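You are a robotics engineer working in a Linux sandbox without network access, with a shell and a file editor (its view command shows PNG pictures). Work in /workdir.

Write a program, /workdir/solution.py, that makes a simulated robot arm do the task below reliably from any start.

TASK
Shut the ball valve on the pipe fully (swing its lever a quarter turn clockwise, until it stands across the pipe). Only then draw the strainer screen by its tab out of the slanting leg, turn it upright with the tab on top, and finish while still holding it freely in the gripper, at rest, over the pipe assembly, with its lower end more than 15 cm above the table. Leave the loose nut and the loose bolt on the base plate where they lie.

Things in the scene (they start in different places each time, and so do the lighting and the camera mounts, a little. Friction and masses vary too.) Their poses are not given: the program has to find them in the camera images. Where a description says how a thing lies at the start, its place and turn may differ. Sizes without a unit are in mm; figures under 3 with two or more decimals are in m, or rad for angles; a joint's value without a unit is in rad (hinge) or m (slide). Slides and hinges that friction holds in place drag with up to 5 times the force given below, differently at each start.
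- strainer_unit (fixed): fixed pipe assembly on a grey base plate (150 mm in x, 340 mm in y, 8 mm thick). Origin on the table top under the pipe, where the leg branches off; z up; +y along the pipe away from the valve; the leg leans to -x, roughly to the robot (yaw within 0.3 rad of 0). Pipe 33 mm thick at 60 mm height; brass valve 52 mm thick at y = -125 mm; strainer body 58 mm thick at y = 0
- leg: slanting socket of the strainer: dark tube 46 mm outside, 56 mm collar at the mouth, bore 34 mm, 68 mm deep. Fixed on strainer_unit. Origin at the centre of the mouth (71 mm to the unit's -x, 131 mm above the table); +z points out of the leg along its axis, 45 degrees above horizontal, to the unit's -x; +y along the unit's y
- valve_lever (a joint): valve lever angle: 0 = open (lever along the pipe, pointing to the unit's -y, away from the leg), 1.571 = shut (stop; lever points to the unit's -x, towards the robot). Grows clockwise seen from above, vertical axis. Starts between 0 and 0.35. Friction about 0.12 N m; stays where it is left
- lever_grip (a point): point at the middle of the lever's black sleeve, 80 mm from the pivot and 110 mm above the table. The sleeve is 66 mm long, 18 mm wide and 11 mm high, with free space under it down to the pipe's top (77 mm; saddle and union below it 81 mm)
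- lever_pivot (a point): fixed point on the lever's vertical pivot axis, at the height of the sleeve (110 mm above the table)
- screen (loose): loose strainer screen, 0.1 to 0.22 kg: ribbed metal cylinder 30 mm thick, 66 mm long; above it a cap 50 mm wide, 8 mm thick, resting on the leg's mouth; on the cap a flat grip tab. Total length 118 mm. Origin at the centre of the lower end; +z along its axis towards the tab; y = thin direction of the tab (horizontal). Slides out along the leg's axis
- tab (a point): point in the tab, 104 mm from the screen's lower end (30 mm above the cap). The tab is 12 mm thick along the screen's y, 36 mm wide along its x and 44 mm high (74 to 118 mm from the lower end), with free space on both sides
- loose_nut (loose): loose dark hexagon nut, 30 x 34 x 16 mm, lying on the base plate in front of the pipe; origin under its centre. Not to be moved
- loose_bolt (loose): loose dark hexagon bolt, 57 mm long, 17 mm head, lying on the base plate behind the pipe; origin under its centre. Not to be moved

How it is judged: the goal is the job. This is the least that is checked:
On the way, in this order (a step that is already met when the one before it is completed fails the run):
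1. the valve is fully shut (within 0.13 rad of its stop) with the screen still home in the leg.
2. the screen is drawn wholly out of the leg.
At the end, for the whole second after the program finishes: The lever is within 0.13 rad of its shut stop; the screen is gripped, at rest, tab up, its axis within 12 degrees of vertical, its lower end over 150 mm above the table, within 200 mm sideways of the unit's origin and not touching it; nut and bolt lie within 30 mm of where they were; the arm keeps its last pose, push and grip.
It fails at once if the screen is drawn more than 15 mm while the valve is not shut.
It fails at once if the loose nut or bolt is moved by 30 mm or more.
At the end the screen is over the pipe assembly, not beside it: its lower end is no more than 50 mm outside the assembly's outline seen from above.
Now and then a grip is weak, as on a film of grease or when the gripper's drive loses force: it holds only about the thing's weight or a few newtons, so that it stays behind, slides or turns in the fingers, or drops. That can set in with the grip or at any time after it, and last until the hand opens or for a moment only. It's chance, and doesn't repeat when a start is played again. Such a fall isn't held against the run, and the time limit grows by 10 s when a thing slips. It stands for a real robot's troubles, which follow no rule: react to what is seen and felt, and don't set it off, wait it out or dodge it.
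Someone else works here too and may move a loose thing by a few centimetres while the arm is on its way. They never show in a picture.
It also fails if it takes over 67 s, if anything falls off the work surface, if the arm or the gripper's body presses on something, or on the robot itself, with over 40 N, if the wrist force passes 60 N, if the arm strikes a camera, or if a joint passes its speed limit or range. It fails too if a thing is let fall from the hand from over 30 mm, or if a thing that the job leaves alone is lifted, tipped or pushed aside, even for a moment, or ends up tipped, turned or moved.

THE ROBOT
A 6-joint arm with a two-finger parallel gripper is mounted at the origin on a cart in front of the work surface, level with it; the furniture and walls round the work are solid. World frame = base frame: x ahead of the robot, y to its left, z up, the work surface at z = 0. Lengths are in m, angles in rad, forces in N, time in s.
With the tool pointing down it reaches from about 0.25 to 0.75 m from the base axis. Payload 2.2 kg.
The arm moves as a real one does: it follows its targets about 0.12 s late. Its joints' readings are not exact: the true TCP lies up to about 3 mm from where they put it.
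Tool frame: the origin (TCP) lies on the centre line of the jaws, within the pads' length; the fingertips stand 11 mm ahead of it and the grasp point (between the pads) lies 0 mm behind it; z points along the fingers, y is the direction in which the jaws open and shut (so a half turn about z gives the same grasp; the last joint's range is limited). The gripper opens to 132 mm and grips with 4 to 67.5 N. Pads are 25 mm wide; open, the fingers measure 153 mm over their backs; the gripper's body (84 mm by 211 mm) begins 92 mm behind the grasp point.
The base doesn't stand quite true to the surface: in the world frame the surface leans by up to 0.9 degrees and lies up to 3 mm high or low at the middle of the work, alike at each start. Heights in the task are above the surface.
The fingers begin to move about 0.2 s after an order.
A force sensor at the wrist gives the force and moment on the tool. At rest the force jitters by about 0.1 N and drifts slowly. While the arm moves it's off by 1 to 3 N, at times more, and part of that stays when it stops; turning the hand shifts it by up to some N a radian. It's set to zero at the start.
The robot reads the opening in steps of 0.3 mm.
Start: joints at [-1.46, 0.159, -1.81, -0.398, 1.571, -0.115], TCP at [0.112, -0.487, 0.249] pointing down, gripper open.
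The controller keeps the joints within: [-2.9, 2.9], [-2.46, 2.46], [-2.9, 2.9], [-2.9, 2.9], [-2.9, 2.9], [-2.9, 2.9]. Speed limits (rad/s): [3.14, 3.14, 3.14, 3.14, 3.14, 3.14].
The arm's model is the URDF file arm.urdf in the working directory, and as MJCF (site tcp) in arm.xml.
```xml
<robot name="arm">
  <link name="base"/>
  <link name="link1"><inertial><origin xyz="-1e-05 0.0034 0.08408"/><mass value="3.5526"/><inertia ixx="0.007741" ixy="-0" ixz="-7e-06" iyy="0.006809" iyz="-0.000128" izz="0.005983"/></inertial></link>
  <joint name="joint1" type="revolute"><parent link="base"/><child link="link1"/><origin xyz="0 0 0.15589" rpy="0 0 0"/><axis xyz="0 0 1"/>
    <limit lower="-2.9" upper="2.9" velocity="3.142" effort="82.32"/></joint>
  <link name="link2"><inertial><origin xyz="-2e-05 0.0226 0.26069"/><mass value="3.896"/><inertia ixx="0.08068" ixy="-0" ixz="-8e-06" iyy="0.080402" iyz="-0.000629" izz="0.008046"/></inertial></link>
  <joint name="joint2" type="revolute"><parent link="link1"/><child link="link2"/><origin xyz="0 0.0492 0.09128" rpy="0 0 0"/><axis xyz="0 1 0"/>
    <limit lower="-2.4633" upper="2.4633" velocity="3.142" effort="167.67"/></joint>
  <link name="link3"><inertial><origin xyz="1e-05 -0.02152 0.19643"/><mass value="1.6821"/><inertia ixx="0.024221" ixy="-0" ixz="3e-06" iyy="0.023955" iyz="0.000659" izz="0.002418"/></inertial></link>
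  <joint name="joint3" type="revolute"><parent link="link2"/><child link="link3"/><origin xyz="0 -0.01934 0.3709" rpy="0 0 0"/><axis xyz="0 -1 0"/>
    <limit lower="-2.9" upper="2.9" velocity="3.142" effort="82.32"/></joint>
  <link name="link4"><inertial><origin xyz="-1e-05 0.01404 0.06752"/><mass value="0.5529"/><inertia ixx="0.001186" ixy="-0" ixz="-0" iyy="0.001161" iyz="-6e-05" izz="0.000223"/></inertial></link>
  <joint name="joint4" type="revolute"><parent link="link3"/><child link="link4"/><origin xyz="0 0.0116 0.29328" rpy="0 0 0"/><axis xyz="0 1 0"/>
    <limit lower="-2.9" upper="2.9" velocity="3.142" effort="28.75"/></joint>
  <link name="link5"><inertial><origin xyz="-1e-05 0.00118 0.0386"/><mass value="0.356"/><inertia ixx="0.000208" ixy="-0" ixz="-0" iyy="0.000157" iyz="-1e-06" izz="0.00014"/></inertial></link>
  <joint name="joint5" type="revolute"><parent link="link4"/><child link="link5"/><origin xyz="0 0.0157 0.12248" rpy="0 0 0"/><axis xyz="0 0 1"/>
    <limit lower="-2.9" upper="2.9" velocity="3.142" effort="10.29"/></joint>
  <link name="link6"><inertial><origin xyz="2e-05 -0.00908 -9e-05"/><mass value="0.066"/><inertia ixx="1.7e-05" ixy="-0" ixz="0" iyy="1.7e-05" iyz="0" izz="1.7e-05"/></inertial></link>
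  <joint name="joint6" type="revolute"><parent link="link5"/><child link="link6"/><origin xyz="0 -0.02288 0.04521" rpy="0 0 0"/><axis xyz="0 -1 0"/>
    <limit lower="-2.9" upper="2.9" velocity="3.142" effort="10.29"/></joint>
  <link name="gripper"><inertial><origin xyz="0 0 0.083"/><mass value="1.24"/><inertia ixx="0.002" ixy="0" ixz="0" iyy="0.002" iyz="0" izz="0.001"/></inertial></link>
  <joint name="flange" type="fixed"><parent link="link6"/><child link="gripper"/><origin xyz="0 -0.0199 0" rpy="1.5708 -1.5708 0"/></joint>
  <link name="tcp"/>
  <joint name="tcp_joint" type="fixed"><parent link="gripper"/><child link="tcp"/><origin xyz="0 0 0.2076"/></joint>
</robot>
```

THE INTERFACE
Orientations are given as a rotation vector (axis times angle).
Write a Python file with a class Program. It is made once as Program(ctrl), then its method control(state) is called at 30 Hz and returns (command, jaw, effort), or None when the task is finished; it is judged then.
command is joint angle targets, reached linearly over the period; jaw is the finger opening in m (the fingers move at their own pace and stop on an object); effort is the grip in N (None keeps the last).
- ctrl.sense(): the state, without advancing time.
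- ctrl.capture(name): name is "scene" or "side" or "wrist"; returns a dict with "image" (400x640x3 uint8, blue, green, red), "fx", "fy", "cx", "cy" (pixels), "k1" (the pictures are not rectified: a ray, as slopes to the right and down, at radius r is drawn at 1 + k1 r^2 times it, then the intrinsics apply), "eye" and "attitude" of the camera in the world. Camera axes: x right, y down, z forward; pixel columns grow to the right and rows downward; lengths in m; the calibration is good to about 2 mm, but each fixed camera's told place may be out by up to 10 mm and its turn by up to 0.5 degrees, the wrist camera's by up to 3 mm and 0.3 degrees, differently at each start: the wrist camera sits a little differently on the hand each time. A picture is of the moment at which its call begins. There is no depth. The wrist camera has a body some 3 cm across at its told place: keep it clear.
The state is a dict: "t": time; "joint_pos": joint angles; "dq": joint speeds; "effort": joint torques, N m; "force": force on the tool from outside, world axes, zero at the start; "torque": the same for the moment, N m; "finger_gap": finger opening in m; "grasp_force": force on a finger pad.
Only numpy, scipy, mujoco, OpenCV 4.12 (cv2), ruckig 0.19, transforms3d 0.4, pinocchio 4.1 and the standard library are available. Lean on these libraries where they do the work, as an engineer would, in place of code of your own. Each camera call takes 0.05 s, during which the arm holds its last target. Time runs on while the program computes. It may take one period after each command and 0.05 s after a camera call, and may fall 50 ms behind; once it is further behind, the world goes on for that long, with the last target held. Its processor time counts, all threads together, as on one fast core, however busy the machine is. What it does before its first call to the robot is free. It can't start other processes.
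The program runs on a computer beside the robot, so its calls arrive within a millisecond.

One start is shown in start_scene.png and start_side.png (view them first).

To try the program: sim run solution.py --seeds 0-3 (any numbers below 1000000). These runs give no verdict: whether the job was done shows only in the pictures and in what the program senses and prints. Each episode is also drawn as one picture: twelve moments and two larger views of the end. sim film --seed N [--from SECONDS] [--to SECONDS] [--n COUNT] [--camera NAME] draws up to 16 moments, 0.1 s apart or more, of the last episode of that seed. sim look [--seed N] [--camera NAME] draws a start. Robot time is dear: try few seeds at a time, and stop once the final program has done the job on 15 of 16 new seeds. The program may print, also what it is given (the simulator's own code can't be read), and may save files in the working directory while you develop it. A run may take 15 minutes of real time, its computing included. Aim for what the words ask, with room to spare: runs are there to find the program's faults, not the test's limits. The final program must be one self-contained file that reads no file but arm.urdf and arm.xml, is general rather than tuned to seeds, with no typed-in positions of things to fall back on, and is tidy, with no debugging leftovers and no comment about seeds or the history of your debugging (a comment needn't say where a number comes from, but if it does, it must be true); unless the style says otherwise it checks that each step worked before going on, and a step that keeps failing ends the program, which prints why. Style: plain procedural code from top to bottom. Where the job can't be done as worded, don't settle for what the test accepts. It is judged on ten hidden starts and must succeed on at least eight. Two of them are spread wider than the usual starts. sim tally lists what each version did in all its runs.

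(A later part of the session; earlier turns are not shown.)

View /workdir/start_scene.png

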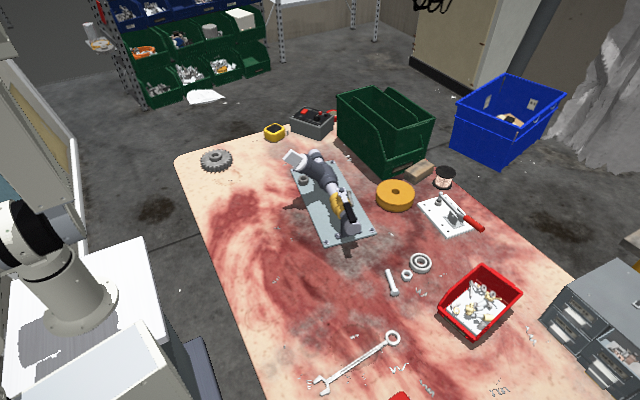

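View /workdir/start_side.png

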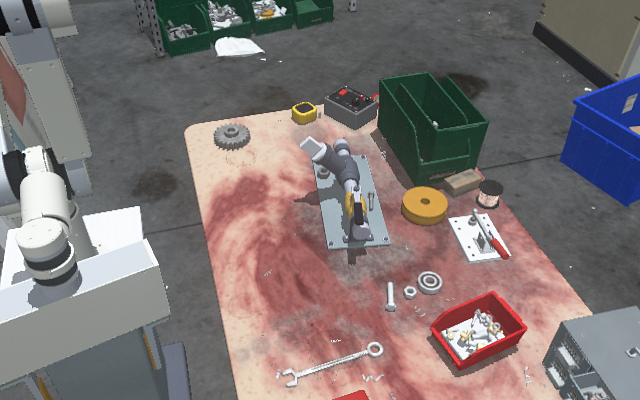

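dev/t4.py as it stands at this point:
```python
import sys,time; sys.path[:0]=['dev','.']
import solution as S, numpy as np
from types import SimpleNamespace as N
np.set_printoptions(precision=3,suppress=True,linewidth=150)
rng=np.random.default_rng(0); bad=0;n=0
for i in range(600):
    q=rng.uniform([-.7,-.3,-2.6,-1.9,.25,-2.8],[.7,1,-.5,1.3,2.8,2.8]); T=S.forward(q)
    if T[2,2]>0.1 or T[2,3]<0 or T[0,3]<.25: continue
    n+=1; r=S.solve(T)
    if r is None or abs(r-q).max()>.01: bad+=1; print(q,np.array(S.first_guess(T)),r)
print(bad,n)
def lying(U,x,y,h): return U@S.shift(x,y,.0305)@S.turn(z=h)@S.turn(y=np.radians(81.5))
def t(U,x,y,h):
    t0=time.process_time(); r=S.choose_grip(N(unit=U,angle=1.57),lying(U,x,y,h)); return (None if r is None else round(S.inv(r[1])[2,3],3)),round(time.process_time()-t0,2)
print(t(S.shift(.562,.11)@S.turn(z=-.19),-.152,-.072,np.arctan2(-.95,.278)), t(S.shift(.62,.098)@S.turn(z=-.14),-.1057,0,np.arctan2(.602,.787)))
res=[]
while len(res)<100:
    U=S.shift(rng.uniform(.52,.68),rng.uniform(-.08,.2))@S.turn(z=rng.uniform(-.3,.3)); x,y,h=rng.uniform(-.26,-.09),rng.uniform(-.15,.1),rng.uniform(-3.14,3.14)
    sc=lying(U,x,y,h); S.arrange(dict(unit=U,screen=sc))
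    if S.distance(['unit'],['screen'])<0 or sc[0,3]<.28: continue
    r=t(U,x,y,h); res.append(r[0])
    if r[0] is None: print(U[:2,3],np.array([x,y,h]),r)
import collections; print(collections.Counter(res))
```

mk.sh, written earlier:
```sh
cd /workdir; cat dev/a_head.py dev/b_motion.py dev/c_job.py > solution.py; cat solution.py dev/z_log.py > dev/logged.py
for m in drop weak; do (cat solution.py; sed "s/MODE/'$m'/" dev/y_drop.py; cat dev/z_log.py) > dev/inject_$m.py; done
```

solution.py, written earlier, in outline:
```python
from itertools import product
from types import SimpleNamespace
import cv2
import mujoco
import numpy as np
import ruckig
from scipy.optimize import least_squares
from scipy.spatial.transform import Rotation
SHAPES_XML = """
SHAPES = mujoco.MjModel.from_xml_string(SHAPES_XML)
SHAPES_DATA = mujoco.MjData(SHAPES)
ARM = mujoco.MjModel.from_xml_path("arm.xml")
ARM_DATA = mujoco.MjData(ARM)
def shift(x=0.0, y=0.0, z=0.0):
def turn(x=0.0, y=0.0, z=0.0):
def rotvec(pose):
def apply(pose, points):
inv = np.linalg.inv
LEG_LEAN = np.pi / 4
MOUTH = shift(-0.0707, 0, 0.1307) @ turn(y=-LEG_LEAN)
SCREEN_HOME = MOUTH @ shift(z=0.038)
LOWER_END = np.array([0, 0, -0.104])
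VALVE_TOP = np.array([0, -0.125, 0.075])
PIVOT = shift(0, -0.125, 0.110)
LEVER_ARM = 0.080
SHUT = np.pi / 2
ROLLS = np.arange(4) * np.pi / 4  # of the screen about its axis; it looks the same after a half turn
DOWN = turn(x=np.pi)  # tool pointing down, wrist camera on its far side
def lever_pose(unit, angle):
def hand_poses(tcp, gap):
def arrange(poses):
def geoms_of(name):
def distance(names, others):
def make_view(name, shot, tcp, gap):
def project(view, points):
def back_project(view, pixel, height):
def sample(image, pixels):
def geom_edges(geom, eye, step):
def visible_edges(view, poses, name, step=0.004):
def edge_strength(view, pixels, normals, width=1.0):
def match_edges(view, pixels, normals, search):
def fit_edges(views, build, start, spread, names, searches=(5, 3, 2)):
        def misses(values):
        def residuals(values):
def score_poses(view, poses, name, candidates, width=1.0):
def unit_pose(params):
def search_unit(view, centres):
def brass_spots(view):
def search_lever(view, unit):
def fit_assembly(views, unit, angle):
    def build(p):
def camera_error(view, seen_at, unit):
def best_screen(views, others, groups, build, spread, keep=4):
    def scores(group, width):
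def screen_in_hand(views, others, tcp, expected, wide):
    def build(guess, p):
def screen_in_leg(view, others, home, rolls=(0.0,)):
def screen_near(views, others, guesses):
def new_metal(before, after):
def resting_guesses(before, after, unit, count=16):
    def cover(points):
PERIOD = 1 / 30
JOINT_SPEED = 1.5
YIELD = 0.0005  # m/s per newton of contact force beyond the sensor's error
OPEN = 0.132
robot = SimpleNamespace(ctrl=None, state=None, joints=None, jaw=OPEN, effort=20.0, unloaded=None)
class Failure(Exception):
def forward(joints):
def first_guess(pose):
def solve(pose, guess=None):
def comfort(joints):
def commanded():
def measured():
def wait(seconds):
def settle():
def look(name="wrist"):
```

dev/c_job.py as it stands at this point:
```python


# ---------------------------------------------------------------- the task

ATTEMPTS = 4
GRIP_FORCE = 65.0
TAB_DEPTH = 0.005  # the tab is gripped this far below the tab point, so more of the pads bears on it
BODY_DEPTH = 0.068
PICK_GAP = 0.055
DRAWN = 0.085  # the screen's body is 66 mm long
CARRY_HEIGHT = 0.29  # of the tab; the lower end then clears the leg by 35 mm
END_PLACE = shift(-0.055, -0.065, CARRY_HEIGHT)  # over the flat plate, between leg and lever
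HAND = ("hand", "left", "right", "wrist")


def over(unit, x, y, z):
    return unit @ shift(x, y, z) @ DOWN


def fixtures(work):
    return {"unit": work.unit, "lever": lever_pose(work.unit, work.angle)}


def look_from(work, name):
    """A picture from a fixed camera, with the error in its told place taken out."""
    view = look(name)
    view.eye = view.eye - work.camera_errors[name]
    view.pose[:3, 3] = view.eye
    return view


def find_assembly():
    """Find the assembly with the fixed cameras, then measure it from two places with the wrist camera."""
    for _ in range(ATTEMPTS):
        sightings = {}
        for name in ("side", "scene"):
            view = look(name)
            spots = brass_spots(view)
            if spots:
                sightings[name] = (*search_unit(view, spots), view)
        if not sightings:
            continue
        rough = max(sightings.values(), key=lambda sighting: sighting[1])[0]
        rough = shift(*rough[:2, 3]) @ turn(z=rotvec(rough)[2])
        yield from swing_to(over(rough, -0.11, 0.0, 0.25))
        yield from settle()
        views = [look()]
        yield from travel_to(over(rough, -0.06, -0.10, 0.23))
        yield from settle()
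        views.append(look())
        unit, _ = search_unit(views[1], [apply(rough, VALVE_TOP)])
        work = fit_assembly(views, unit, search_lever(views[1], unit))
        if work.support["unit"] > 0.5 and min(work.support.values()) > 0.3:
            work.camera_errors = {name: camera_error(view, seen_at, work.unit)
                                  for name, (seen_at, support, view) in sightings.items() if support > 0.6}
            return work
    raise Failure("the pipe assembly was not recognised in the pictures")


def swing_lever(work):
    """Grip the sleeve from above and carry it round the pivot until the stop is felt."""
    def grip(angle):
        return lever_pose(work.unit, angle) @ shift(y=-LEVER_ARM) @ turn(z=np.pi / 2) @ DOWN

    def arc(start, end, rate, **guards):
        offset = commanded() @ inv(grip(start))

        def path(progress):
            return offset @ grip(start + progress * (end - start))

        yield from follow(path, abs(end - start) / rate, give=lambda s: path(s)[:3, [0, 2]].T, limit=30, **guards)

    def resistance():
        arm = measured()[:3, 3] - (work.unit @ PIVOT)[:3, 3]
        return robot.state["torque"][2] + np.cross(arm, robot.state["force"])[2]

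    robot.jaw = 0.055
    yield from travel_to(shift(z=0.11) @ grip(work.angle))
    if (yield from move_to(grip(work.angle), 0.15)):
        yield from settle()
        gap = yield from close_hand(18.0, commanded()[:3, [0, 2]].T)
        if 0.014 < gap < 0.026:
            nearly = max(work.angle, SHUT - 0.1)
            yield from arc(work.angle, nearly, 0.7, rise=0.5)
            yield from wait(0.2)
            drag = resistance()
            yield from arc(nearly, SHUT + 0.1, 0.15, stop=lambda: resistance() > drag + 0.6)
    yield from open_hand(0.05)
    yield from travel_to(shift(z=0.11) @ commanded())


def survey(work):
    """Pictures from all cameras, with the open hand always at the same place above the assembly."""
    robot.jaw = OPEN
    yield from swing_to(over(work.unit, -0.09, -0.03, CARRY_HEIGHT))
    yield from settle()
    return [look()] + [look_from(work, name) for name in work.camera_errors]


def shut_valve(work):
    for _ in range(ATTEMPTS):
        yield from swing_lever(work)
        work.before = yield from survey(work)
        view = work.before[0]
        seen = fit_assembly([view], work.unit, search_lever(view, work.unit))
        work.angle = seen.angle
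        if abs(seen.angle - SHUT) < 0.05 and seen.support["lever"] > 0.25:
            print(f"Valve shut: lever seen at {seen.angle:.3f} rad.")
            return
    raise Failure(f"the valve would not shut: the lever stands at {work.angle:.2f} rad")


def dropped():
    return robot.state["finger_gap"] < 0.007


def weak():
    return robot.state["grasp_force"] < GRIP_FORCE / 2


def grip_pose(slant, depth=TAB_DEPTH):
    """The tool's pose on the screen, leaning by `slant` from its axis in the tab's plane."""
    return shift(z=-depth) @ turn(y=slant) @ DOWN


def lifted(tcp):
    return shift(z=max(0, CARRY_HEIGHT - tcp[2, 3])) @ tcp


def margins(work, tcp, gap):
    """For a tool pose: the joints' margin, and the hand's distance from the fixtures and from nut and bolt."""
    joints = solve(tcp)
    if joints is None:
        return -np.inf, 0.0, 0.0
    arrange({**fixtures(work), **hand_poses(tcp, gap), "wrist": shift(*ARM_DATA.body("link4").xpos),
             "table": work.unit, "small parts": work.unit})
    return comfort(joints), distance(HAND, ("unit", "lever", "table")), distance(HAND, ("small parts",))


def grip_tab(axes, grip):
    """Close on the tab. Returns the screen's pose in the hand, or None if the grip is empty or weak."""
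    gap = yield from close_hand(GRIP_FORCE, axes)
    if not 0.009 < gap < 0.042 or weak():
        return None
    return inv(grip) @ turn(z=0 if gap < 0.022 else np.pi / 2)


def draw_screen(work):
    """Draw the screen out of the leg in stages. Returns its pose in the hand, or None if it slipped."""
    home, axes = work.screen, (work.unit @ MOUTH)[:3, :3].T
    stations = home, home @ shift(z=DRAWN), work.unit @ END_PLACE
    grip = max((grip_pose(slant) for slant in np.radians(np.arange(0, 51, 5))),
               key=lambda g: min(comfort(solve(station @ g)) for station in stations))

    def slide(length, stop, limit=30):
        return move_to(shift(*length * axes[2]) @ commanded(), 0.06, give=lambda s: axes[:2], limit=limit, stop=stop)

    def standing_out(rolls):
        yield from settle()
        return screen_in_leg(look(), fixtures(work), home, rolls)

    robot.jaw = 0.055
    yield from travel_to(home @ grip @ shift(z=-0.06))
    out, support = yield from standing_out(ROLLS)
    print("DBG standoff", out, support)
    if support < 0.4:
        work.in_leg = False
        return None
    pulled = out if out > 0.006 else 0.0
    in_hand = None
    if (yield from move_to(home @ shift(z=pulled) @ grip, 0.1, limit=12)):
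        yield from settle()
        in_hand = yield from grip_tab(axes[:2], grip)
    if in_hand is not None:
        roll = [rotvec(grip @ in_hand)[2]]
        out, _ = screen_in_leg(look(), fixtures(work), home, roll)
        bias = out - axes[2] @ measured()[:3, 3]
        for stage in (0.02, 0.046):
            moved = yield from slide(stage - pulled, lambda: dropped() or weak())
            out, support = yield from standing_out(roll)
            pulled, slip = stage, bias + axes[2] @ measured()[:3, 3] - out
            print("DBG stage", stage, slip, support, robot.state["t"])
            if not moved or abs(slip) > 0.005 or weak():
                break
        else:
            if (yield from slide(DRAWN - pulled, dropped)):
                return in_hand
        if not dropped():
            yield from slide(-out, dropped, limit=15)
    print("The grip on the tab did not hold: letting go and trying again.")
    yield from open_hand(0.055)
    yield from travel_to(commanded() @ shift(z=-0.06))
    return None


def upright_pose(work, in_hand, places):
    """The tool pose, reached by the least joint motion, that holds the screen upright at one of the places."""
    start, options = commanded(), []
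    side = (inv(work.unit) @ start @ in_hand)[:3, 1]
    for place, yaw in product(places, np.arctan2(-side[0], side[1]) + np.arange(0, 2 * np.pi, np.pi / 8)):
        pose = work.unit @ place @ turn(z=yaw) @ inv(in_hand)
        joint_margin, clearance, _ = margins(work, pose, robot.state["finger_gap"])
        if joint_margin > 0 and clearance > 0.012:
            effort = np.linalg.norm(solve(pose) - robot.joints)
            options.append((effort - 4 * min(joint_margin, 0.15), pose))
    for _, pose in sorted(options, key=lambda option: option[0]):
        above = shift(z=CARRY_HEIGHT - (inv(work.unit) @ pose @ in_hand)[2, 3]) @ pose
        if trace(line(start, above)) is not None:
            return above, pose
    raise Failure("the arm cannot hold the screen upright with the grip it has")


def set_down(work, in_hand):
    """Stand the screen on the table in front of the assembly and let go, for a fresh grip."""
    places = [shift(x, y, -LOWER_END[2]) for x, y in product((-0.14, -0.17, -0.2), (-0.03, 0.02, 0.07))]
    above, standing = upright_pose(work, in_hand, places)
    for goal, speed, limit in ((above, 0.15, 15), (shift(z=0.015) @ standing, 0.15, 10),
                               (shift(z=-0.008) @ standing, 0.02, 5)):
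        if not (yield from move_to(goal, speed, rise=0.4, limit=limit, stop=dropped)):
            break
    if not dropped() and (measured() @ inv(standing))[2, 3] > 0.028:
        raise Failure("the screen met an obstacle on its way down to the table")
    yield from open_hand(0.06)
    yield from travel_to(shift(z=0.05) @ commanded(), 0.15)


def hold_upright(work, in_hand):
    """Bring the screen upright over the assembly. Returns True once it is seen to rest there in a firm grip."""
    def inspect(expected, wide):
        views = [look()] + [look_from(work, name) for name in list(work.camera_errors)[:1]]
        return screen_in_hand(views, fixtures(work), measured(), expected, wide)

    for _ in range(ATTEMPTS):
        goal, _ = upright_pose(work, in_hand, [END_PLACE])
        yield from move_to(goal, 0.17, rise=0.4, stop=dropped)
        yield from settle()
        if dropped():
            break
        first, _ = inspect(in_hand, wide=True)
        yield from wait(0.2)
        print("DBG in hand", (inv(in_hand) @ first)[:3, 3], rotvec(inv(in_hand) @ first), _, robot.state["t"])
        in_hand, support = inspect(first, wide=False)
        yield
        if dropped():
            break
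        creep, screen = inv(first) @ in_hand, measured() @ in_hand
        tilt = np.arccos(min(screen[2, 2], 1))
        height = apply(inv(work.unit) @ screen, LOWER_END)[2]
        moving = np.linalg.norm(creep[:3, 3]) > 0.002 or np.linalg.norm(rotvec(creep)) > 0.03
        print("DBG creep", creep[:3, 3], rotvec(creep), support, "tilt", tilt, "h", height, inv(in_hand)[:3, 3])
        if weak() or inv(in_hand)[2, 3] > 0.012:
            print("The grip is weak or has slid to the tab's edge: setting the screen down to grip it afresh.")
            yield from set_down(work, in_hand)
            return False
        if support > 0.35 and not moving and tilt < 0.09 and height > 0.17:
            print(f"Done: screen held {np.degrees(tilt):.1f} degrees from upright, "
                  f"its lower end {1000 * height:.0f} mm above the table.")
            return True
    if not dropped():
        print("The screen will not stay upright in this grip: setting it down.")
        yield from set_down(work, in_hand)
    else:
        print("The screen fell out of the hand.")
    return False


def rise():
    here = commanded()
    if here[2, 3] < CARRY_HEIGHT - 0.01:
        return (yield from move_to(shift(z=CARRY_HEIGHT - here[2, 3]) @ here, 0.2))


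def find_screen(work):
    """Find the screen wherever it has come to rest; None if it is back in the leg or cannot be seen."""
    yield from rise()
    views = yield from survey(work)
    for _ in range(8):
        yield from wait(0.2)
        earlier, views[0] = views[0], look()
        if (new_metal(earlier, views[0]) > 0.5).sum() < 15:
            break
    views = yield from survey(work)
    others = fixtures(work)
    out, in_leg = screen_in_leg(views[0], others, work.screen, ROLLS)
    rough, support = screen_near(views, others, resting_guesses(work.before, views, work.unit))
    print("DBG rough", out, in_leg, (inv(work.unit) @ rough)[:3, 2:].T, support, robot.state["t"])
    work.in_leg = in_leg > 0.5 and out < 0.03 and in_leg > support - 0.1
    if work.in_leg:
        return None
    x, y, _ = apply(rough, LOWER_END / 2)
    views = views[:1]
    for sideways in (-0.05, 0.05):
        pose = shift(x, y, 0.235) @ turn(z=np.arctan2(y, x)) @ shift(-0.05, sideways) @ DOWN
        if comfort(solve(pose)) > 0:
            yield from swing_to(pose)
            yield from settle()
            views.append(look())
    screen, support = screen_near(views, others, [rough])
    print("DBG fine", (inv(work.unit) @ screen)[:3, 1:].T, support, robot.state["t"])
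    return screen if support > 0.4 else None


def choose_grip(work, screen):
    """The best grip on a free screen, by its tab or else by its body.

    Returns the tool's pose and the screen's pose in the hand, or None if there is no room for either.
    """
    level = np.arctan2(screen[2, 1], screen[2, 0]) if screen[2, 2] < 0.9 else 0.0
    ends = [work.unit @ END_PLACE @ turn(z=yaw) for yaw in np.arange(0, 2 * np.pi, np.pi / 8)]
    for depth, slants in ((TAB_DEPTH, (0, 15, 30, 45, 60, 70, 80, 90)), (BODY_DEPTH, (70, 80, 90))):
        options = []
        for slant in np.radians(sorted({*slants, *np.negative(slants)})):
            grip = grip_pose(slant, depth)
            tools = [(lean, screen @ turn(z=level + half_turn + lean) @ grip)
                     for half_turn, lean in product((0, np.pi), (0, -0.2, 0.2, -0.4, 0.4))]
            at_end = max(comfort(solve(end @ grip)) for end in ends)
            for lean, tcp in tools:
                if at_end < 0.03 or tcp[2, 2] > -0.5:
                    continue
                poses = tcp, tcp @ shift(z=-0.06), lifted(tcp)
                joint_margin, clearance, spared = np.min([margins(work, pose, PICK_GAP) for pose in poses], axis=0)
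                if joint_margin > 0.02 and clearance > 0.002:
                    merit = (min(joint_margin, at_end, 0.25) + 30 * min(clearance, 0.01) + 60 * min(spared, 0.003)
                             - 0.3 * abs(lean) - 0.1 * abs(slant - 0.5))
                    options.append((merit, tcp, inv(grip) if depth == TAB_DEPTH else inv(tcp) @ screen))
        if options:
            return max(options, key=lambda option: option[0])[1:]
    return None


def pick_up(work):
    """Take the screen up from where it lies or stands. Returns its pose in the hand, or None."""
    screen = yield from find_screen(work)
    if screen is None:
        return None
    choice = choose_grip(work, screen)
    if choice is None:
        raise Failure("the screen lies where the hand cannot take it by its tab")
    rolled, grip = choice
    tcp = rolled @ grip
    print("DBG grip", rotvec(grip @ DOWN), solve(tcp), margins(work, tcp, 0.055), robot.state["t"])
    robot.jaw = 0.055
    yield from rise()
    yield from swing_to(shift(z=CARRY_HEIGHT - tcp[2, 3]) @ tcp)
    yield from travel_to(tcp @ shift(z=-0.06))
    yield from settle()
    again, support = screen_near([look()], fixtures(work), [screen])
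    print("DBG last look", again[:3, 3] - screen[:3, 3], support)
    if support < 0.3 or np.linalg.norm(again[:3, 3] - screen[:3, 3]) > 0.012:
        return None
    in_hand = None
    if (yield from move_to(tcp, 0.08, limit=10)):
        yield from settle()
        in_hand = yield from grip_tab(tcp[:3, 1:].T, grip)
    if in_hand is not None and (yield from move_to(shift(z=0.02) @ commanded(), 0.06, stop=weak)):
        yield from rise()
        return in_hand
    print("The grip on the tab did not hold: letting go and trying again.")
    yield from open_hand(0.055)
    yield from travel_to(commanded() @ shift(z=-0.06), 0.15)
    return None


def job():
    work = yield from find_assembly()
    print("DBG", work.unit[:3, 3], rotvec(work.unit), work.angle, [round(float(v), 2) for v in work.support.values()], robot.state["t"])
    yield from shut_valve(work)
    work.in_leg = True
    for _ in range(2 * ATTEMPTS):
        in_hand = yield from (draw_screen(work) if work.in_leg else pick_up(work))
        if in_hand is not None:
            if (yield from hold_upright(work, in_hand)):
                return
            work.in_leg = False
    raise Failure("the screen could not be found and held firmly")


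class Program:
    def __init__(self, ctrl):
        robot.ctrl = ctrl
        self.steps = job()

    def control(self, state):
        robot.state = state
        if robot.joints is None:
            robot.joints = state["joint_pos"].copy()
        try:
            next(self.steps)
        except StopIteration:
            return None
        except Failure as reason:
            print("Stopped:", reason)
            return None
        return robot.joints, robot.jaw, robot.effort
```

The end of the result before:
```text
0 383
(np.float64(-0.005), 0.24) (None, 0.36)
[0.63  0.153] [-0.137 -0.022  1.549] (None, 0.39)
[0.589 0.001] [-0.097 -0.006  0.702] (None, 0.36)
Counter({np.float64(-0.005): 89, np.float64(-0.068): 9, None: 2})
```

```bash
cd /workdir; python3 - <<'E'
s=open('dev/c_job.py').read()
s=s.replace("""        unit, _ = search_unit(views[1], [apply(rough, VALVE_TOP)])
""","""        valve = apply(rough, VALVE_TOP)
        spots = [spot for spot in brass_spots(views[1]) if np.linalg.norm(spot - valve) < 0.06]
        unit, _ = search_unit(views[1], [valve] + spots)
""").replace("over(rough, -0.11, 0.0, 0.25)","over(rough, -0.11, 0.0, 0.27)")
s=s.replace('''            work.camera_errors = {''','''            work.in_leg, work.left_at = True, None
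            work.camera_errors = {''').replace("    work.in_leg = True\n    for _","    for _")
a=s.index("def grip_tab"); b=s.index("def draw_screen")
s=s[:a]+'''def take_hold(axes, in_hand):
    """Close on the screen. Returns its pose in the hand, or None if the grip is empty or weak."""
    gap = yield from close_hand(GRIP_FORCE, axes)
    if not 0.009 < gap < 0.042 or weak():
        return None
    across_width = gap > 0.022 and inv(in_hand)[2, 3] > -BODY_DEPTH / 2
    return in_hand @ turn(z=np.pi / 2 if across_width else 0)


def let_go():
    yield from open_hand(PICK_GAP)
    yield from travel_to(commanded() @ shift(z=-STAND_OFF), 0.15)


'''+s[b:]
s=s.replace("grip_tab(axes[:2], grip)","take_hold(axes[:2], inv(grip))")
s=s.replace('''    yield from open_hand(0.055)
    yield from travel_to(commanded() @ shift(z=-0.06))
''','''    yield from let_go()
''').replace("    robot.jaw = 0.055\n","    robot.jaw = PICK_GAP\n").replace("shift(z=-0.06)","shift(z=-STAND_OFF)").replace("PICK_GAP = 0.055\n","PICK_GAP = 0.052\nSTAND_OFF = 0.06\nLAST_REGRIP = 47.0  # s; later there is no time left to set the screen down and take it again\n")
s=s.replace("            grip = grip_pose(slant, depth)\n","            grip = grip_pose(slant, depth) @ shift(z=-shallow)\n").replace("for depth, slants in ((TAB_DEPTH, (0, 15, 30, 45, 60, 70, 80, 90)), (BODY_DEPTH, (70, 80, 90))):","for depth, shallow, slants in ((TAB_DEPTH, 0, (0, 15, 30, 45, 60, 70, 80, 90)), (BODY_DEPTH, 0.005, (70, 80, 90))):")
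s=s.replace("- 0.3 * abs(lean) - 0.1 * abs(slant - 0.5))","- 0.3 * abs(lean) - 0.1 * abs(slant - 0.5) - 0.05 * np.linalg.norm(solve(tcp) - robot.joints))")
s=s.replace('''    raise Failure("the arm cannot hold the screen upright with the grip it has")''','    return None')
s=s.replace('''"""The tool pose, reached by the least joint motion, that holds the screen upright at one of the places."""''','''"""The tool pose nearest in the joints that holds the screen upright at one of the places, or None."""''')
s=s.replace('''        above = shift(z=CARRY_HEIGHT - (inv(work.unit) @ pose @ in_hand)[2, 3]) @ pose
        if trace(line(start, above)) is not None:
            return above, pose
''','''        if trace(line(start, lifted(pose @ in_hand) @ inv(in_hand))) is not None:
            return pose
''')
a=s.index("def set_down"); b=s.index("def choose_grip")
s=s[:a]+'''def set_down(work, in_hand):
    """Stand the screen on the table before the assembly and let go. Returns False if that cannot be done."""
    places = [shift(x, y, -LOWER_END[2]) for x, y in product((-0.14, -0.17, -0.2), (-0.04, 0.0, 0.04))]
    standing = upright_pose(work, in_hand, places)
    if standing is None or robot.state["t"] > LAST_REGRIP:
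        return False
    print("Setting the screen down to grip it afresh.")
    above = lifted(standing @ in_hand) @ inv(in_hand)
    for goal, speed, limit in ((above, 0.15, 15), (shift(z=0.015) @ standing, 0.15, 10),
                               (shift(z=-0.008) @ standing, 0.02, 5)):
        if not (yield from move_to(goal, speed, rise=0.4, limit=limit, stop=dropped)):
            break
    if not dropped():
        if measured()[2, 3] - standing[2, 3] > 0.028:
            raise Failure("the screen met an obstacle on its way down to the table")
        work.left_at = standing @ in_hand
        yield from let_go()
    return True


def hold_upright(work, in_hand):
    """Bring the screen upright over the assembly. Returns True once it is seen to rest there."""
    def inspect(expected, wide):
        views = [look()] + [look_from(work, name) for name in list(work.camera_errors)[:1]]
        return screen_in_hand(views, fixtures(work), measured(), expected, wide)

    for _ in range(ATTEMPTS):
        goal = upright_pose(work, in_hand, [END_PLACE])
        if goal is None:
            raise Failure("the arm cannot hold the screen upright with the grip it has")
        yield from move_to(goal, 0.17, rise=0.4, stop=dropped)
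        yield from settle()
        if not dropped():
            first, _ = inspect(in_hand, wide=True)
            yield from wait(0.2)
            print("DBG in hand", (inv(in_hand) @ first)[:3, 3], rotvec(inv(in_hand) @ first), _, robot.state["t"])
            in_hand, support = inspect(first, wide=False)
            yield
        if dropped():
            print("The screen fell out of the hand.")
            return False
        firm = not weak() and inv(in_hand)[2, 3] < 0.012
        if not firm:
            print("The grip is weak, or has slid to the tab's edge.")
            if (yield from set_down(work, in_hand)):
                return False
        creep, screen = inv(first) @ in_hand, measured() @ in_hand
        moving = np.linalg.norm(creep[:3, 3]) > 0.003 or np.linalg.norm(rotvec(creep)) > 0.03
        tilt = np.arccos(min(screen[2, 2], 1))
        height = apply(inv(work.unit) @ screen, LOWER_END)[2]
        print("DBG creep", creep[:3, 3], rotvec(creep), support, "tilt", tilt, "h", height, inv(in_hand)[:3, 3])
        if support > 0.35 and not moving and tilt < 0.09 and height > 0.17:
            print(f"Done: screen held {np.degrees(tilt):.1f} degrees from upright, "
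                  f"its lower end {1000 * height:.0f} mm above the table.")
            return True
    if not (yield from set_down(work, in_hand)):
        raise Failure("the screen will not stay upright in the grip")
    return False


def find_screen(work):
    """Find where the screen has come to rest. Returns its pose, or None if it is back in the leg."""
    others = fixtures(work)
    for _ in range(2):
        yield from travel_to(lifted(commanded()))
        views = yield from survey(work)
        for _ in range(8):
            earlier = views[0]
            views = yield from survey(work)
            if (new_metal(earlier, views[0]) > 0.5).sum() < 15:
                break
        out, in_leg = screen_in_leg(views[0], others, work.screen, ROLLS)
        rough, support = screen_near(views, others, resting_guesses(work.before, views, work.unit))
        print("DBG rough", out, in_leg, (inv(work.unit) @ rough)[:3, 2:].T, support, robot.state["t"])
        if in_leg > max(0.45, support - 0.1):
            work.in_leg = True
            return None
        x, y, _ = apply(rough, LOWER_END / 2)
        views = views[:1]
        for sideways in (-0.05, 0.05):
            pose = shift(x, y, 0.235) @ turn(z=np.arctan2(y, x)) @ shift(-0.05, sideways) @ DOWN
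            if comfort(solve(pose)) > 0:
                yield from swing_to(pose)
                yield from settle()
                views.append(look())
        screen, support = screen_near(views, others, [rough])
        print("DBG fine", (inv(work.unit) @ screen)[:3, 1:].T, support, robot.state["t"])
        if support > 0.4:
            return screen
    raise Failure("the screen is nowhere to be seen on the table")


'''+s[b:]
a=s.index("def pick_up"); b=s.index("def job")
s=s[:a]+'''def pick_up(work):
    """Take the screen up from where it lies or stands. Returns its pose in the hand, or None."""
    screen, work.left_at = work.left_at, None
    if screen is None:
        screen = yield from find_screen(work)
    if screen is None:
        return None
    choice = choose_grip(work, screen)
    if choice is None:
        raise Failure("the screen lies where there is no room for the hand")
    tcp, in_hand = choice
    print("DBG grip", inv(in_hand)[:3, 2:].T, solve(tcp), margins(work, tcp, 0.055), robot.state["t"])
    robot.jaw = PICK_GAP
    yield from travel_to(lifted(commanded()))
    yield from swing_to(lifted(tcp))
    yield from travel_to(tcp @ shift(z=-STAND_OFF))
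    yield from settle()
    again, support = screen_near([look()], fixtures(work), [screen])
    print("DBG last look", again[:3, 3] - screen[:3, 3], support)
    if support < 0.4 or np.linalg.norm(again[:3, 3] - screen[:3, 3]) > 0.012:
        print("The screen is no longer where it was: looking for it again.")
        return None
    if (yield from move_to(tcp, 0.08, limit=10)):
        yield from settle()
        in_hand = yield from take_hold(tcp[:3, 1:].T, in_hand)
        if in_hand is not None and (yield from move_to(shift(z=0.02) @ commanded(), 0.06, stop=weak)):
            if not (yield from move_to(lifted(commanded()), 0.2, stop=dropped)) and not dropped():
                raise Failure("the screen is caught on something")
            return in_hand
    print("The grip on the screen did not hold: letting go and trying again.")
    yield from let_go()
    return None


'''+s[b:]
s=s.replace('''    for _ in range(ATTEMPTS):
        goal = upright_pose(work, in_hand, [END_PLACE])''','''    for _ in range(ATTEMPTS):
        goal = commanded() if dropped() else upright_pose(work, in_hand, [END_PLACE])''')
open('dev/c_job.py','w').write(s)
E
sh dev/mk.sh; sed -i 's/^def lying/S.robot.joints=S.solve(S.shift(.5,0,.3)@S.DOWN)\ndef lying/' dev/t4.py; cat >> dev/t4.py <<'E'
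S.robot.state=dict(finger_gap=.012)
for x in (.40,.44,.48,.7,.74,.78):
  for y in (-.2,0,.28):
    out=[]
    for yaw in (-.45,0,.45):
        U=S.shift(x,y)@S.turn(z=yaw); w=N(unit=U,angle=1.57); home=U@S.SCREEN_HOME
        lev=min(S.comfort(S.solve(S.shift(z=z)@S.lever_pose(U,a)@S.shift(y=-.08)@S.turn(z=np.pi/2)@S.DOWN)) for a in (0,.8,1.6) for z in (0,.11))
        st=home,home@S.shift(z=S.DRAWN),U@S.END_PLACE
        m,sl=max((min(S.comfort(S.solve(s@S.grip_pose(a))) for s in st),a) for a in np.radians(np.arange(0,51,5)))
        g=S.grip_pose(sl); q=S.solve(st[1]@g); ok=None
        if q is not None: S.robot.joints=q; ok=S.upright_pose(w,S.inv(g),[S.END_PLACE]) is not None
        out.append(f'lev {lev:.2f} tab {m:.2f}@{np.degrees(sl):.0f} {ok}')
    print(x,y,' | '.join(out))
import pickle,glob
V=[S.make_view(c['name'],c,np.eye(4),.1) for c in pickle.load(open(sorted(glob.glob('data/s1_*'))[1],'rb'))]
def tri(obs):
    A=np.zeros((3,3));b=np.zeros(3)
    for v,p in obs:
        d=S.back_project(v,p,0)-v.eye; d/=np.linalg.norm(d); M=np.eye(3)-np.outer(d,d); A+=M;b+=M@v.eye
    return np.linalg.solve(A,b)
print('toolbox',tri([(V[2],(614,184)),(V[3],(620,187))]), 'bin',tri([(V[0],(435,119)),(V[1],(487,121))]),tri([(V[0],(337,95)),(V[1],(379,77))]))
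E
OMP_NUM_THREADS=1 python3 dev/t4.py
```

```text
0 383
(np.float64(-0.005), 0.24) (np.float64(-0.067), 0.38)
[ 0.667 -0.049] [-0.108  0.012  0.608] (None, 0.37)
Counter({np.float64(-0.005): 89, np.float64(-0.067): 4, np.float64(-0.066): 3, np.float64(-0.068): 3, None: 1})
0.4 -0.2 lev 0.28 tab 0.35@50 True | lev 0.39 tab 0.37@50 True | lev 0.07 tab 0.42@50 True
0.4 0 lev -0.02 tab 0.25@50 True | lev 0.14 tab 0.23@50 True | lev 0.34 tab 0.24@50 True
0.4 0.28 lev 0.03 tab 0.57@50 True | lev 0.18 tab 0.50@50 True | lev 0.33 tab 0.41@50 True
0.44 -0.2 lev 0.37 tab 0.40@50 True | lev 0.44 tab 0.40@50 True | lev 0.11 tab 0.52@50 True
0.44 0 lev 0.09 tab 0.35@50 True | lev 0.25 tab 0.33@50 True | lev 0.39 tab 0.35@50 True
0.44 0.28 lev 0.13 tab 0.67@50 True | lev 0.29 tab 0.52@45 True | lev 0.45 tab 0.36@40 True
0.48 -0.2 lev 0.47 tab 0.35@40 True | lev 0.49 tab 0.40@40 True | lev 0.15 tab 0.53@40 True
0.48 0 lev 0.20 tab 0.46@50 True | lev 0.37 tab 0.41@50 True | lev 0.42 tab 0.42@50 True
0.48 0.28 lev 0.24 tab 0.73@45 True | lev 0.41 tab 0.48@40 True | lev 0.57 tab 0.34@35 True
0.7 -0.2 lev 0.48 tab 0.23@10 True | lev -inf tab 0.16@5 True | lev -inf tab 0.15@0 True
0.7 0 lev 0.91 tab 0.37@15 True | lev 0.43 tab 0.15@10 True | lev -inf tab 0.26@5 True
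0.7 0.28 lev 0.96 tab 0.60@0 True | lev 0.58 tab 0.23@5 True | lev -0.38 tab 0.12@5 True
0.74 -0.2 lev 0.23 tab 0.16@5 True | lev -inf tab 0.08@0 True | lev -inf tab -inf@50 True
0.74 0 lev 0.73 tab 0.29@10 True | lev 0.11 tab 0.07@5 True | lev -inf tab 0.19@0 True
0.74 0.28 lev 0.82 tab 0.38@0 True | lev 0.32 tab 0.16@0 True | lev -inf tab 0.05@0 True
0.78 -0.2 lev -0.22 tab 0.10@0 True | lev -inf tab -inf@50 True | lev -inf tab -inf@50 True
0.78 0 lev 0.52 tab 0.20@0 True | lev -inf tab 0.01@0 True | lev -inf tab -0.21@0 False
0.78 0.28 lev 0.62 tab 0.07@0 True | lev -0.08 tab -0.09@0 False | lev -inf tab -inf@50 True
toolbox [0.587 0.017 0.55 ] bin [1.123 0.177 0.05 ] [0.935 0.533 0.038]
```

```bash
cd /workdir; python3 - <<'E'
s=open('dev/c_job.py').read()
s=s.replace('''    def grip(angle):
        return lever_pose(work.unit, angle) @ shift(y=-LEVER_ARM) @ turn(z=np.pi / 2) @ DOWN
''','''    lean = choose_lean(work)

    def grip(angle):
        return lever_grip(work.unit, angle, lean)
''')
s=s.replace('''def swing_lever(work):''','''def lever_grip(unit, angle, lean):
    """The tool's pose on the sleeve, leaning towards the pivot by `lean`."""
    return lever_pose(unit, angle) @ shift(y=-LEVER_ARM) @ turn(z=np.pi / 2) @ turn(y=lean) @ DOWN


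def choose_lean(work):
    """The hand stays vertical on the lever unless the arm's reach calls for a lean."""
    def margin(lean):
        return min(comfort(solve(lever_grip(work.unit, angle, lean) @ shift(z=-back)))
                   for angle, back in product(np.linspace(work.angle, SHUT, 4), (0, STAND_OFF)))

    return max((0.0, 0.15, 0.3, 0.45), key=lambda lean: min(margin(lean), 0.2))


def swing_lever(work):''')
s=s.replace("arm = measured()[:3, 3] - (work","arm = apply(measured(), FLANGE) - (work")
s=s.replace("travel_to(shift(z=0.11) @ grip(work.angle))","travel_to(grip(work.angle) @ shift(z=-STAND_OFF))")
s=s.replace('''    yield from open_hand(0.05)
    yield from travel_to(shift(z=0.11) @ commanded())''','''    yield from open_hand(PICK_GAP)
    yield from travel_to(shift(z=0.11) @ commanded())''')
s=s.replace('HAND = (','FLANGE = np.array([0, 0, -0.2076])  # in the tool frame\nHAND = (')
open('dev/c_job.py','w').write(s)
E
sh dev/mk.sh; cat > dev/t5.py <<'E'
import sys; sys.path[:0]=['dev','.']
import solution as S, numpy as np
from types import SimpleNamespace as N
for x,y,yaw in ((.68,-.07,.3),(.7,-.1,.4),(.72,-.1,.3),(.72,.25,.4),(.74,0,.3),(.45,0,-.4)):
    w=N(unit=S.shift(x,y)@S.turn(z=yaw),angle=0); l=S.choose_lean(w); m=[]
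    for a in np.linspace(0,1.6,9):
        T=S.lever_grip(w.unit,a,l); q=S.solve(T); S.arrange({'unit':w.unit,'screen':w.unit@S.SCREEN_HOME,**S.hand_poses(T,.052)}); m.append((S.comfort(q),S.distance(S.HAND[:3],('unit','screen'))))
    print(x,y,yaw,l,np.min(m,0).round(3),round(S.comfort(S.solve(S.lever_grip(w.unit,0,l)@S.shift(z=-.06))),2))
E
python3 dev/t5.py; mv data/run_* data/old; sim run dev/inject_drop.py --seeds 13-16 | grep -v -e standoff;  sim run dev/inject_weak.py --seeds 17-18 | grep -v -e standoff
```

```text
0.68 -0.07 0.3 0.15 [0.419 0.017] 0.37
0.7 -0.1 0.4 0.15 [0.044 0.017] -0.03
0.72 -0.1 0.3 0.15 [-0.037  0.017] -0.14
0.72 0.25 0.4 0.15 [0.201 0.017] 0.1
0.74 0 0.3 0.15 [0.051 0.017] -0.05
0.45 0 -0.4 0.15 [0.279 0.017] 0.45
seed 13: ran (43.53 s, 3.14 s of it while the program computed)
  peaks (forces smoothed over 0.04 s; joint_speed as a share of its limit): {'wrist_N': 17.3, 'joint_speed': 0.48}
  printed:
    DBG [ 0.6199  0.098  -0.0024] [-0.0005  0.0078 -0.1419] 0.1859752486915188 [0.73, 0.57, 0.63] 4.0833
    Valve shut: lever seen at 1.574 rad.
    DBG stage 0.02 0.001545287791266614 0.7111111111111111 20.0083
    DBG stage 0.046 0.0003558659365260619 0.7474747474747475 21.1583
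    INJECT drop 0.47147478844181023
    The screen fell out of the hand.
    DBG rough 0.05802043043630237 0.21768707482993196 [[-0.9794  0.131   0.154 ]
     [-0.2234 -0.0213  0.0315]] 0.8179775280898877 27.1083
    DBG fine [[ 0.1415 -0.019   0.9897]
     [-0.9811  0.1308  0.1428]
     [-0.2224 -0.0206  0.0311]] 0.8557457212713936 30.5333
    DBG grip [[-0.9397 -0.     -0.342 ]
     [-0.     -0.     -0.005 ]] [ 0.2834  0.6107 -2.4685 -1.5817  1.3035  0.4984] (np.float64(0.23145992434365947), 0.010070596363214153, 0.02) 30.5333
    DBG last look [-0.0008  0.001  -0.0009] 0.9398496240601504
    DBG in hand [-0.0002 -0.0025  0.0009] [ 0.0179  0.     -0.    ] 0.5478260869565217 42.0917
    DBG creep [-0.0001  0.0003 -0.    ] [-0.0078  0.     -0.    ] 0.5701754385964912 tilt 0.011050550309350548 h 0.18727570313108438 [ 0.0003  0.0021 -0.0059]
    Done: screen held 0.6 degrees from upright, its lower end 187 mm above the table.
    data/run_21422550_0.2901.pkl
seed 14: ran (44.17 s, 3.13 s of it while the program computed)
  peaks (forces smoothed over 0.04 s; joint_speed as a share of its limit): {'wrist_N': 14.61, 'joint_speed': 0.48}
  printed:
    DBG [ 0.5684  0.0586 -0.0038] [0.0059 0.0092 0.2175] 0.08378911850616938 [0.69, 0.65, 0.64] 3.8083
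    Valve shut: lever seen at 1.567 rad.
    DBG stage 0.02 0.0011819333019146838 0.6923076923076923 19.3583
    DBG stage 0.046 0.00039633423185053696 0.7307692307692307 20.5083
    INJECT drop 1.3576325105988332
    The screen fell out of the hand.
    DBG rough 0.0655893312452355 0.15527950310559005 [[-0.8228 -0.5681 -0.0167]
     [-0.1329 -0.1285  0.0239]] 0.7738927738927739 27.675
    DBG fine [[ 0.5152 -0.7339  0.4426]
     [-0.8263 -0.5625  0.0291]
     [-0.1334 -0.1286  0.028 ]] 0.8337950138504155 30.6
    DBG grip [[-0.866 -0.    -0.5  ]
     [ 0.    -0.    -0.005]] [-0.5642  0.7392 -2.3783 -1.6479  2.0524 -1.3548] (np.float64(0.32173023513049737), 0.0, 0.019742064749231944) 30.6
    DBG last look [ 0.0011  0.0012 -0.0044] 0.8
    DBG in hand [-0.0042 -0.0004 -0.0011] [ 0.     -0.0731  0.    ] 0.6447876447876448 42.7333
    DBG creep [-0.0003  0.     -0.    ] [ 0.     -0.0012 -0.    ] 0.6303501945525292 tilt 0.08007979034739796 h 0.185148271552598 [ 0.0042  0.0003 -0.0042]
    Done: screen held 4.6 degrees from upright, its lower end 185 mm above the table.
    data/run_21421798_0.2953.pkl
seed 15: ran (45.08 s, 3.11 s of it while the program computed)
  peaks (forces smoothed over 0.04 s; joint_speed as a share of its limit): {'wrist_N': 26.17, 'joint_speed': 0.48}
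  printed:
    DBG [ 0.6777  0.1233 -0.003 ] [ 0.0026  0.0142 -0.2713] 0.14177924410947637 [0.72, 0.63, 0.61] 4.0
    Valve shut: lever seen at 1.571 rad.
    DBG stage 0.02 0.001330803649152168 0.6022727272727273 20.0
    DBG stage 0.046 0.0013220676898735295 0.6555555555555556 21.15
    INJECT drop 1.2576679192609141
    The screen fell out of the hand.
    DBG rough -0.0014205305091128384 0.024793388429752067 [[-0.2112 -0.968   0.1355]
     [-0.1822 -0.1377  0.03  ]] 0.9036697247706422 28.2167
    DBG fine [[-0.651   0.2412  0.7197]
     [-0.2031 -0.9689  0.1411]
     [-0.1819 -0.1376  0.0293]] 0.8943661971830986 31.5583
    DBG grip [[-0.866 -0.    -0.5  ]
     [ 0.    -0.    -0.005]] [-0.225   0.6768 -2.381  -1.5858  1.9381 -1.3015] (np.float64(0.31897041032225637), 0.013200813158791033, 0.02) 31.5583
    DBG last look [-0.0018  0.0001 -0.0044] 0.8209876543209876
    DBG in hand [ 0.0013 -0.0037  0.0017] [0.0115 0.     0.    ] 0.5214007782101168 43.6417
    DBG creep [ 0.0001  0.0011 -0.0002] [ 0.0097 -0.      0.    ] 0.5471698113207547 tilt 0.01581615908300565 h 0.18749523823807418 [-0.0014  0.0024 -0.0065]
    Done: screen held 0.9 degrees from upright, its lower end 187 mm above the table.
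    data/run_21429534_0.2953.pkl
seed 16: ran (42.85 s, 3.03 s of it while the program computed)
  peaks (forces smoothed over 0.04 s; joint_speed as a share of its limit): {'wrist_N': 14.85, 'joint_speed': 0.48}
  printed:
    DBG [ 0.6148  0.0584 -0.0029] [ 0.0016  0.0107 -0.089 ] 0.23932320232300228 [0.73, 0.57, 0.69] 3.9083
    Valve shut: lever seen at 1.575 rad.
    DBG stage 0.02 0.0005597814729045303 0.7023809523809523 19.5583
    DBG stage 0.046 0.00028915213461500056 0.7391304347826086 20.7083
    INJECT drop 0.11464347147126475
    The screen fell out of the hand.
    DBG rough 0.06780937559229716 0.18238993710691823 [[-0.9746  0.1668  0.1495]
     [-0.2809  0.0345  0.0297]] 0.8530805687203792 26.325
    DBG fine [[ 0.1806  0.1429  0.9731]
     [-0.9737  0.1656  0.1564]
     [-0.2796  0.0337  0.0324]] 0.821608040201005 29.6667
    DBG grip [[-0.9848 -0.     -0.1736]
     [-0.     -0.     -0.005 ]] [ 0.2853  0.4528 -2.4935 -1.2814  1.3973  0.5169] (np.float64(0.20653886844926328), 0.01329987134663897, 0.02) 29.6667
    DBG last look [ 0.0004  0.0011 -0.0048] 0.9747899159663865
    DBG in hand [ 0.0009  0.0024 -0.0009] [-0.0239 -0.      0.    ] 0.6814159292035398 41.4167
    DBG creep [ 0.     -0.0001 -0.    ] [ 0.0027  0.     -0.    ] 0.6929824561403509 tilt 0.02319341460463393 h 0.18512701809810284 [-0.0009 -0.0022 -0.0041]
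    Done: screen held 1.3 degrees from upright, its lower end 185 mm above the table.
    data/run_21425691_0.2967.pkl
seed 13 drawn, picture: /workdir/pics/film_26_13.png
seed 14 drawn, picture: /workdir/pics/film_26_14.png
seed 15 drawn, picture: /workdir/pics/film_26_15.png
seed 16 drawn, picture: /workdir/pics/film_26_16.png
4 run
seed 17: ran (41.54 s, 2.34 s of it while the program computed)
  peaks (forces smoothed over 0.04 s; joint_speed as a share of its limit): {'wrist_N': 21.36, 'joint_speed': 0.48}
  printed:
    DBG [ 0.5435 -0.0509 -0.0028] [ 0.0022  0.0081 -0.0799] 0.20446025042680654 [0.76, 0.59, 0.71] 3.6333
    Valve shut: lever seen at 1.575 rad.
    DBG stage 0.02 0.0004217556194160421 0.7710843373493976 19.0333
    DBG stage 0.046 -0.00020625198938487022 0.7789473684210526 20.1833
    INJECT weak 0.73412308758477
    DBG in hand [-0.0011  0.0002 -0.0001] [-0.      0.0007  0.    ] 0.7565543071161048 24.4833
    The grip is weak, or has slid to the tab's edge.
    Setting the screen down to grip it afresh.
    DBG grip [[-0.2588 -0.     -0.9659]
     [-0.      0.     -0.005 ]] [-0.0932  0.2892 -2.2692 -0.8755  1.3318 -1.1585] (np.float64(0.4307926897359162), 0.008630412258645605, 0.02) 30.175
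    DBG last look [-0.0004 -0.0022 -0.0034] 0.8590604026845637
    DBG in hand [-0.0002  0.0001  0.0005] [-0.     -0.0001  0.    ] 0.8075313807531381 40.1083
    DBG creep [-0.0001  0.     -0.    ] [ 0.     -0.0008 -0.    ] 0.8200836820083682 tilt 0.008053868887306902 h 0.18656708710864733 [ 0.0003 -0.0002 -0.0054]
    Done: screen held 0.5 degrees from upright, its lower end 187 mm above the table.
    data/run_21483743_0.2706.pkl
seed 18: ran (41.82 s, 2.45 s of it while the program computed)
  peaks (forces smoothed over 0.04 s; joint_speed as a share of its limit): {'wrist_N': 16.69, 'joint_speed': 0.48}
  printed:
    DBG [ 0.623   0.0449 -0.0024] [ 0.0025  0.0132 -0.2513] 0.26531737746462347 [0.74, 0.53, 0.59] 3.925
    Valve shut: lever seen at 1.578 rad.
    DBG stage 0.02 0.001442553440624661 0.8170731707317073 19.4833
    DBG stage 0.046 0.000351352613528505 0.8260869565217391 20.6333
    INJECT weak 0.04482229252767311
    DBG in hand [-0.0018 -0.0003 -0.002 ] [ 0.      0.0045 -0.    ] 0.6038647342995169 24.8167
    The grip is weak, or has slid to the tab's edge.
    Setting the screen down to grip it afresh.
    DBG grip [[-0.2588 -0.     -0.9659]
     [-0.      0.     -0.005 ]] [-0.0859  0.424  -2.0639 -0.8424  1.8284  1.3305] (np.float64(0.6360923261516733), 0.00863737176412959, 0.02) 30.6333
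    DBG last look [ 0.001  -0.001  -0.0005] 0.7364864864864865
    DBG in hand [-0.0007 -0.0002 -0.002 ] [-0.     -0.0054  0.    ] 0.6097560975609756 40.3833
    DBG creep [ 0.0003 -0.      0.0001] [0.     0.0013 0.    ] 0.6138211382113821 tilt 0.013461032867015915 h 0.18429749676774734 [ 0.0005  0.0003 -0.0031]
    Done: screen held 0.8 degrees from upright, its lower end 184 mm above the table.
    data/run_21484374_0.2669.pkl
seed 17 drawn, picture: /workdir/pics/film_28_17.png
seed 18 drawn, picture: /workdir/pics/film_28_18.png
2 run
```

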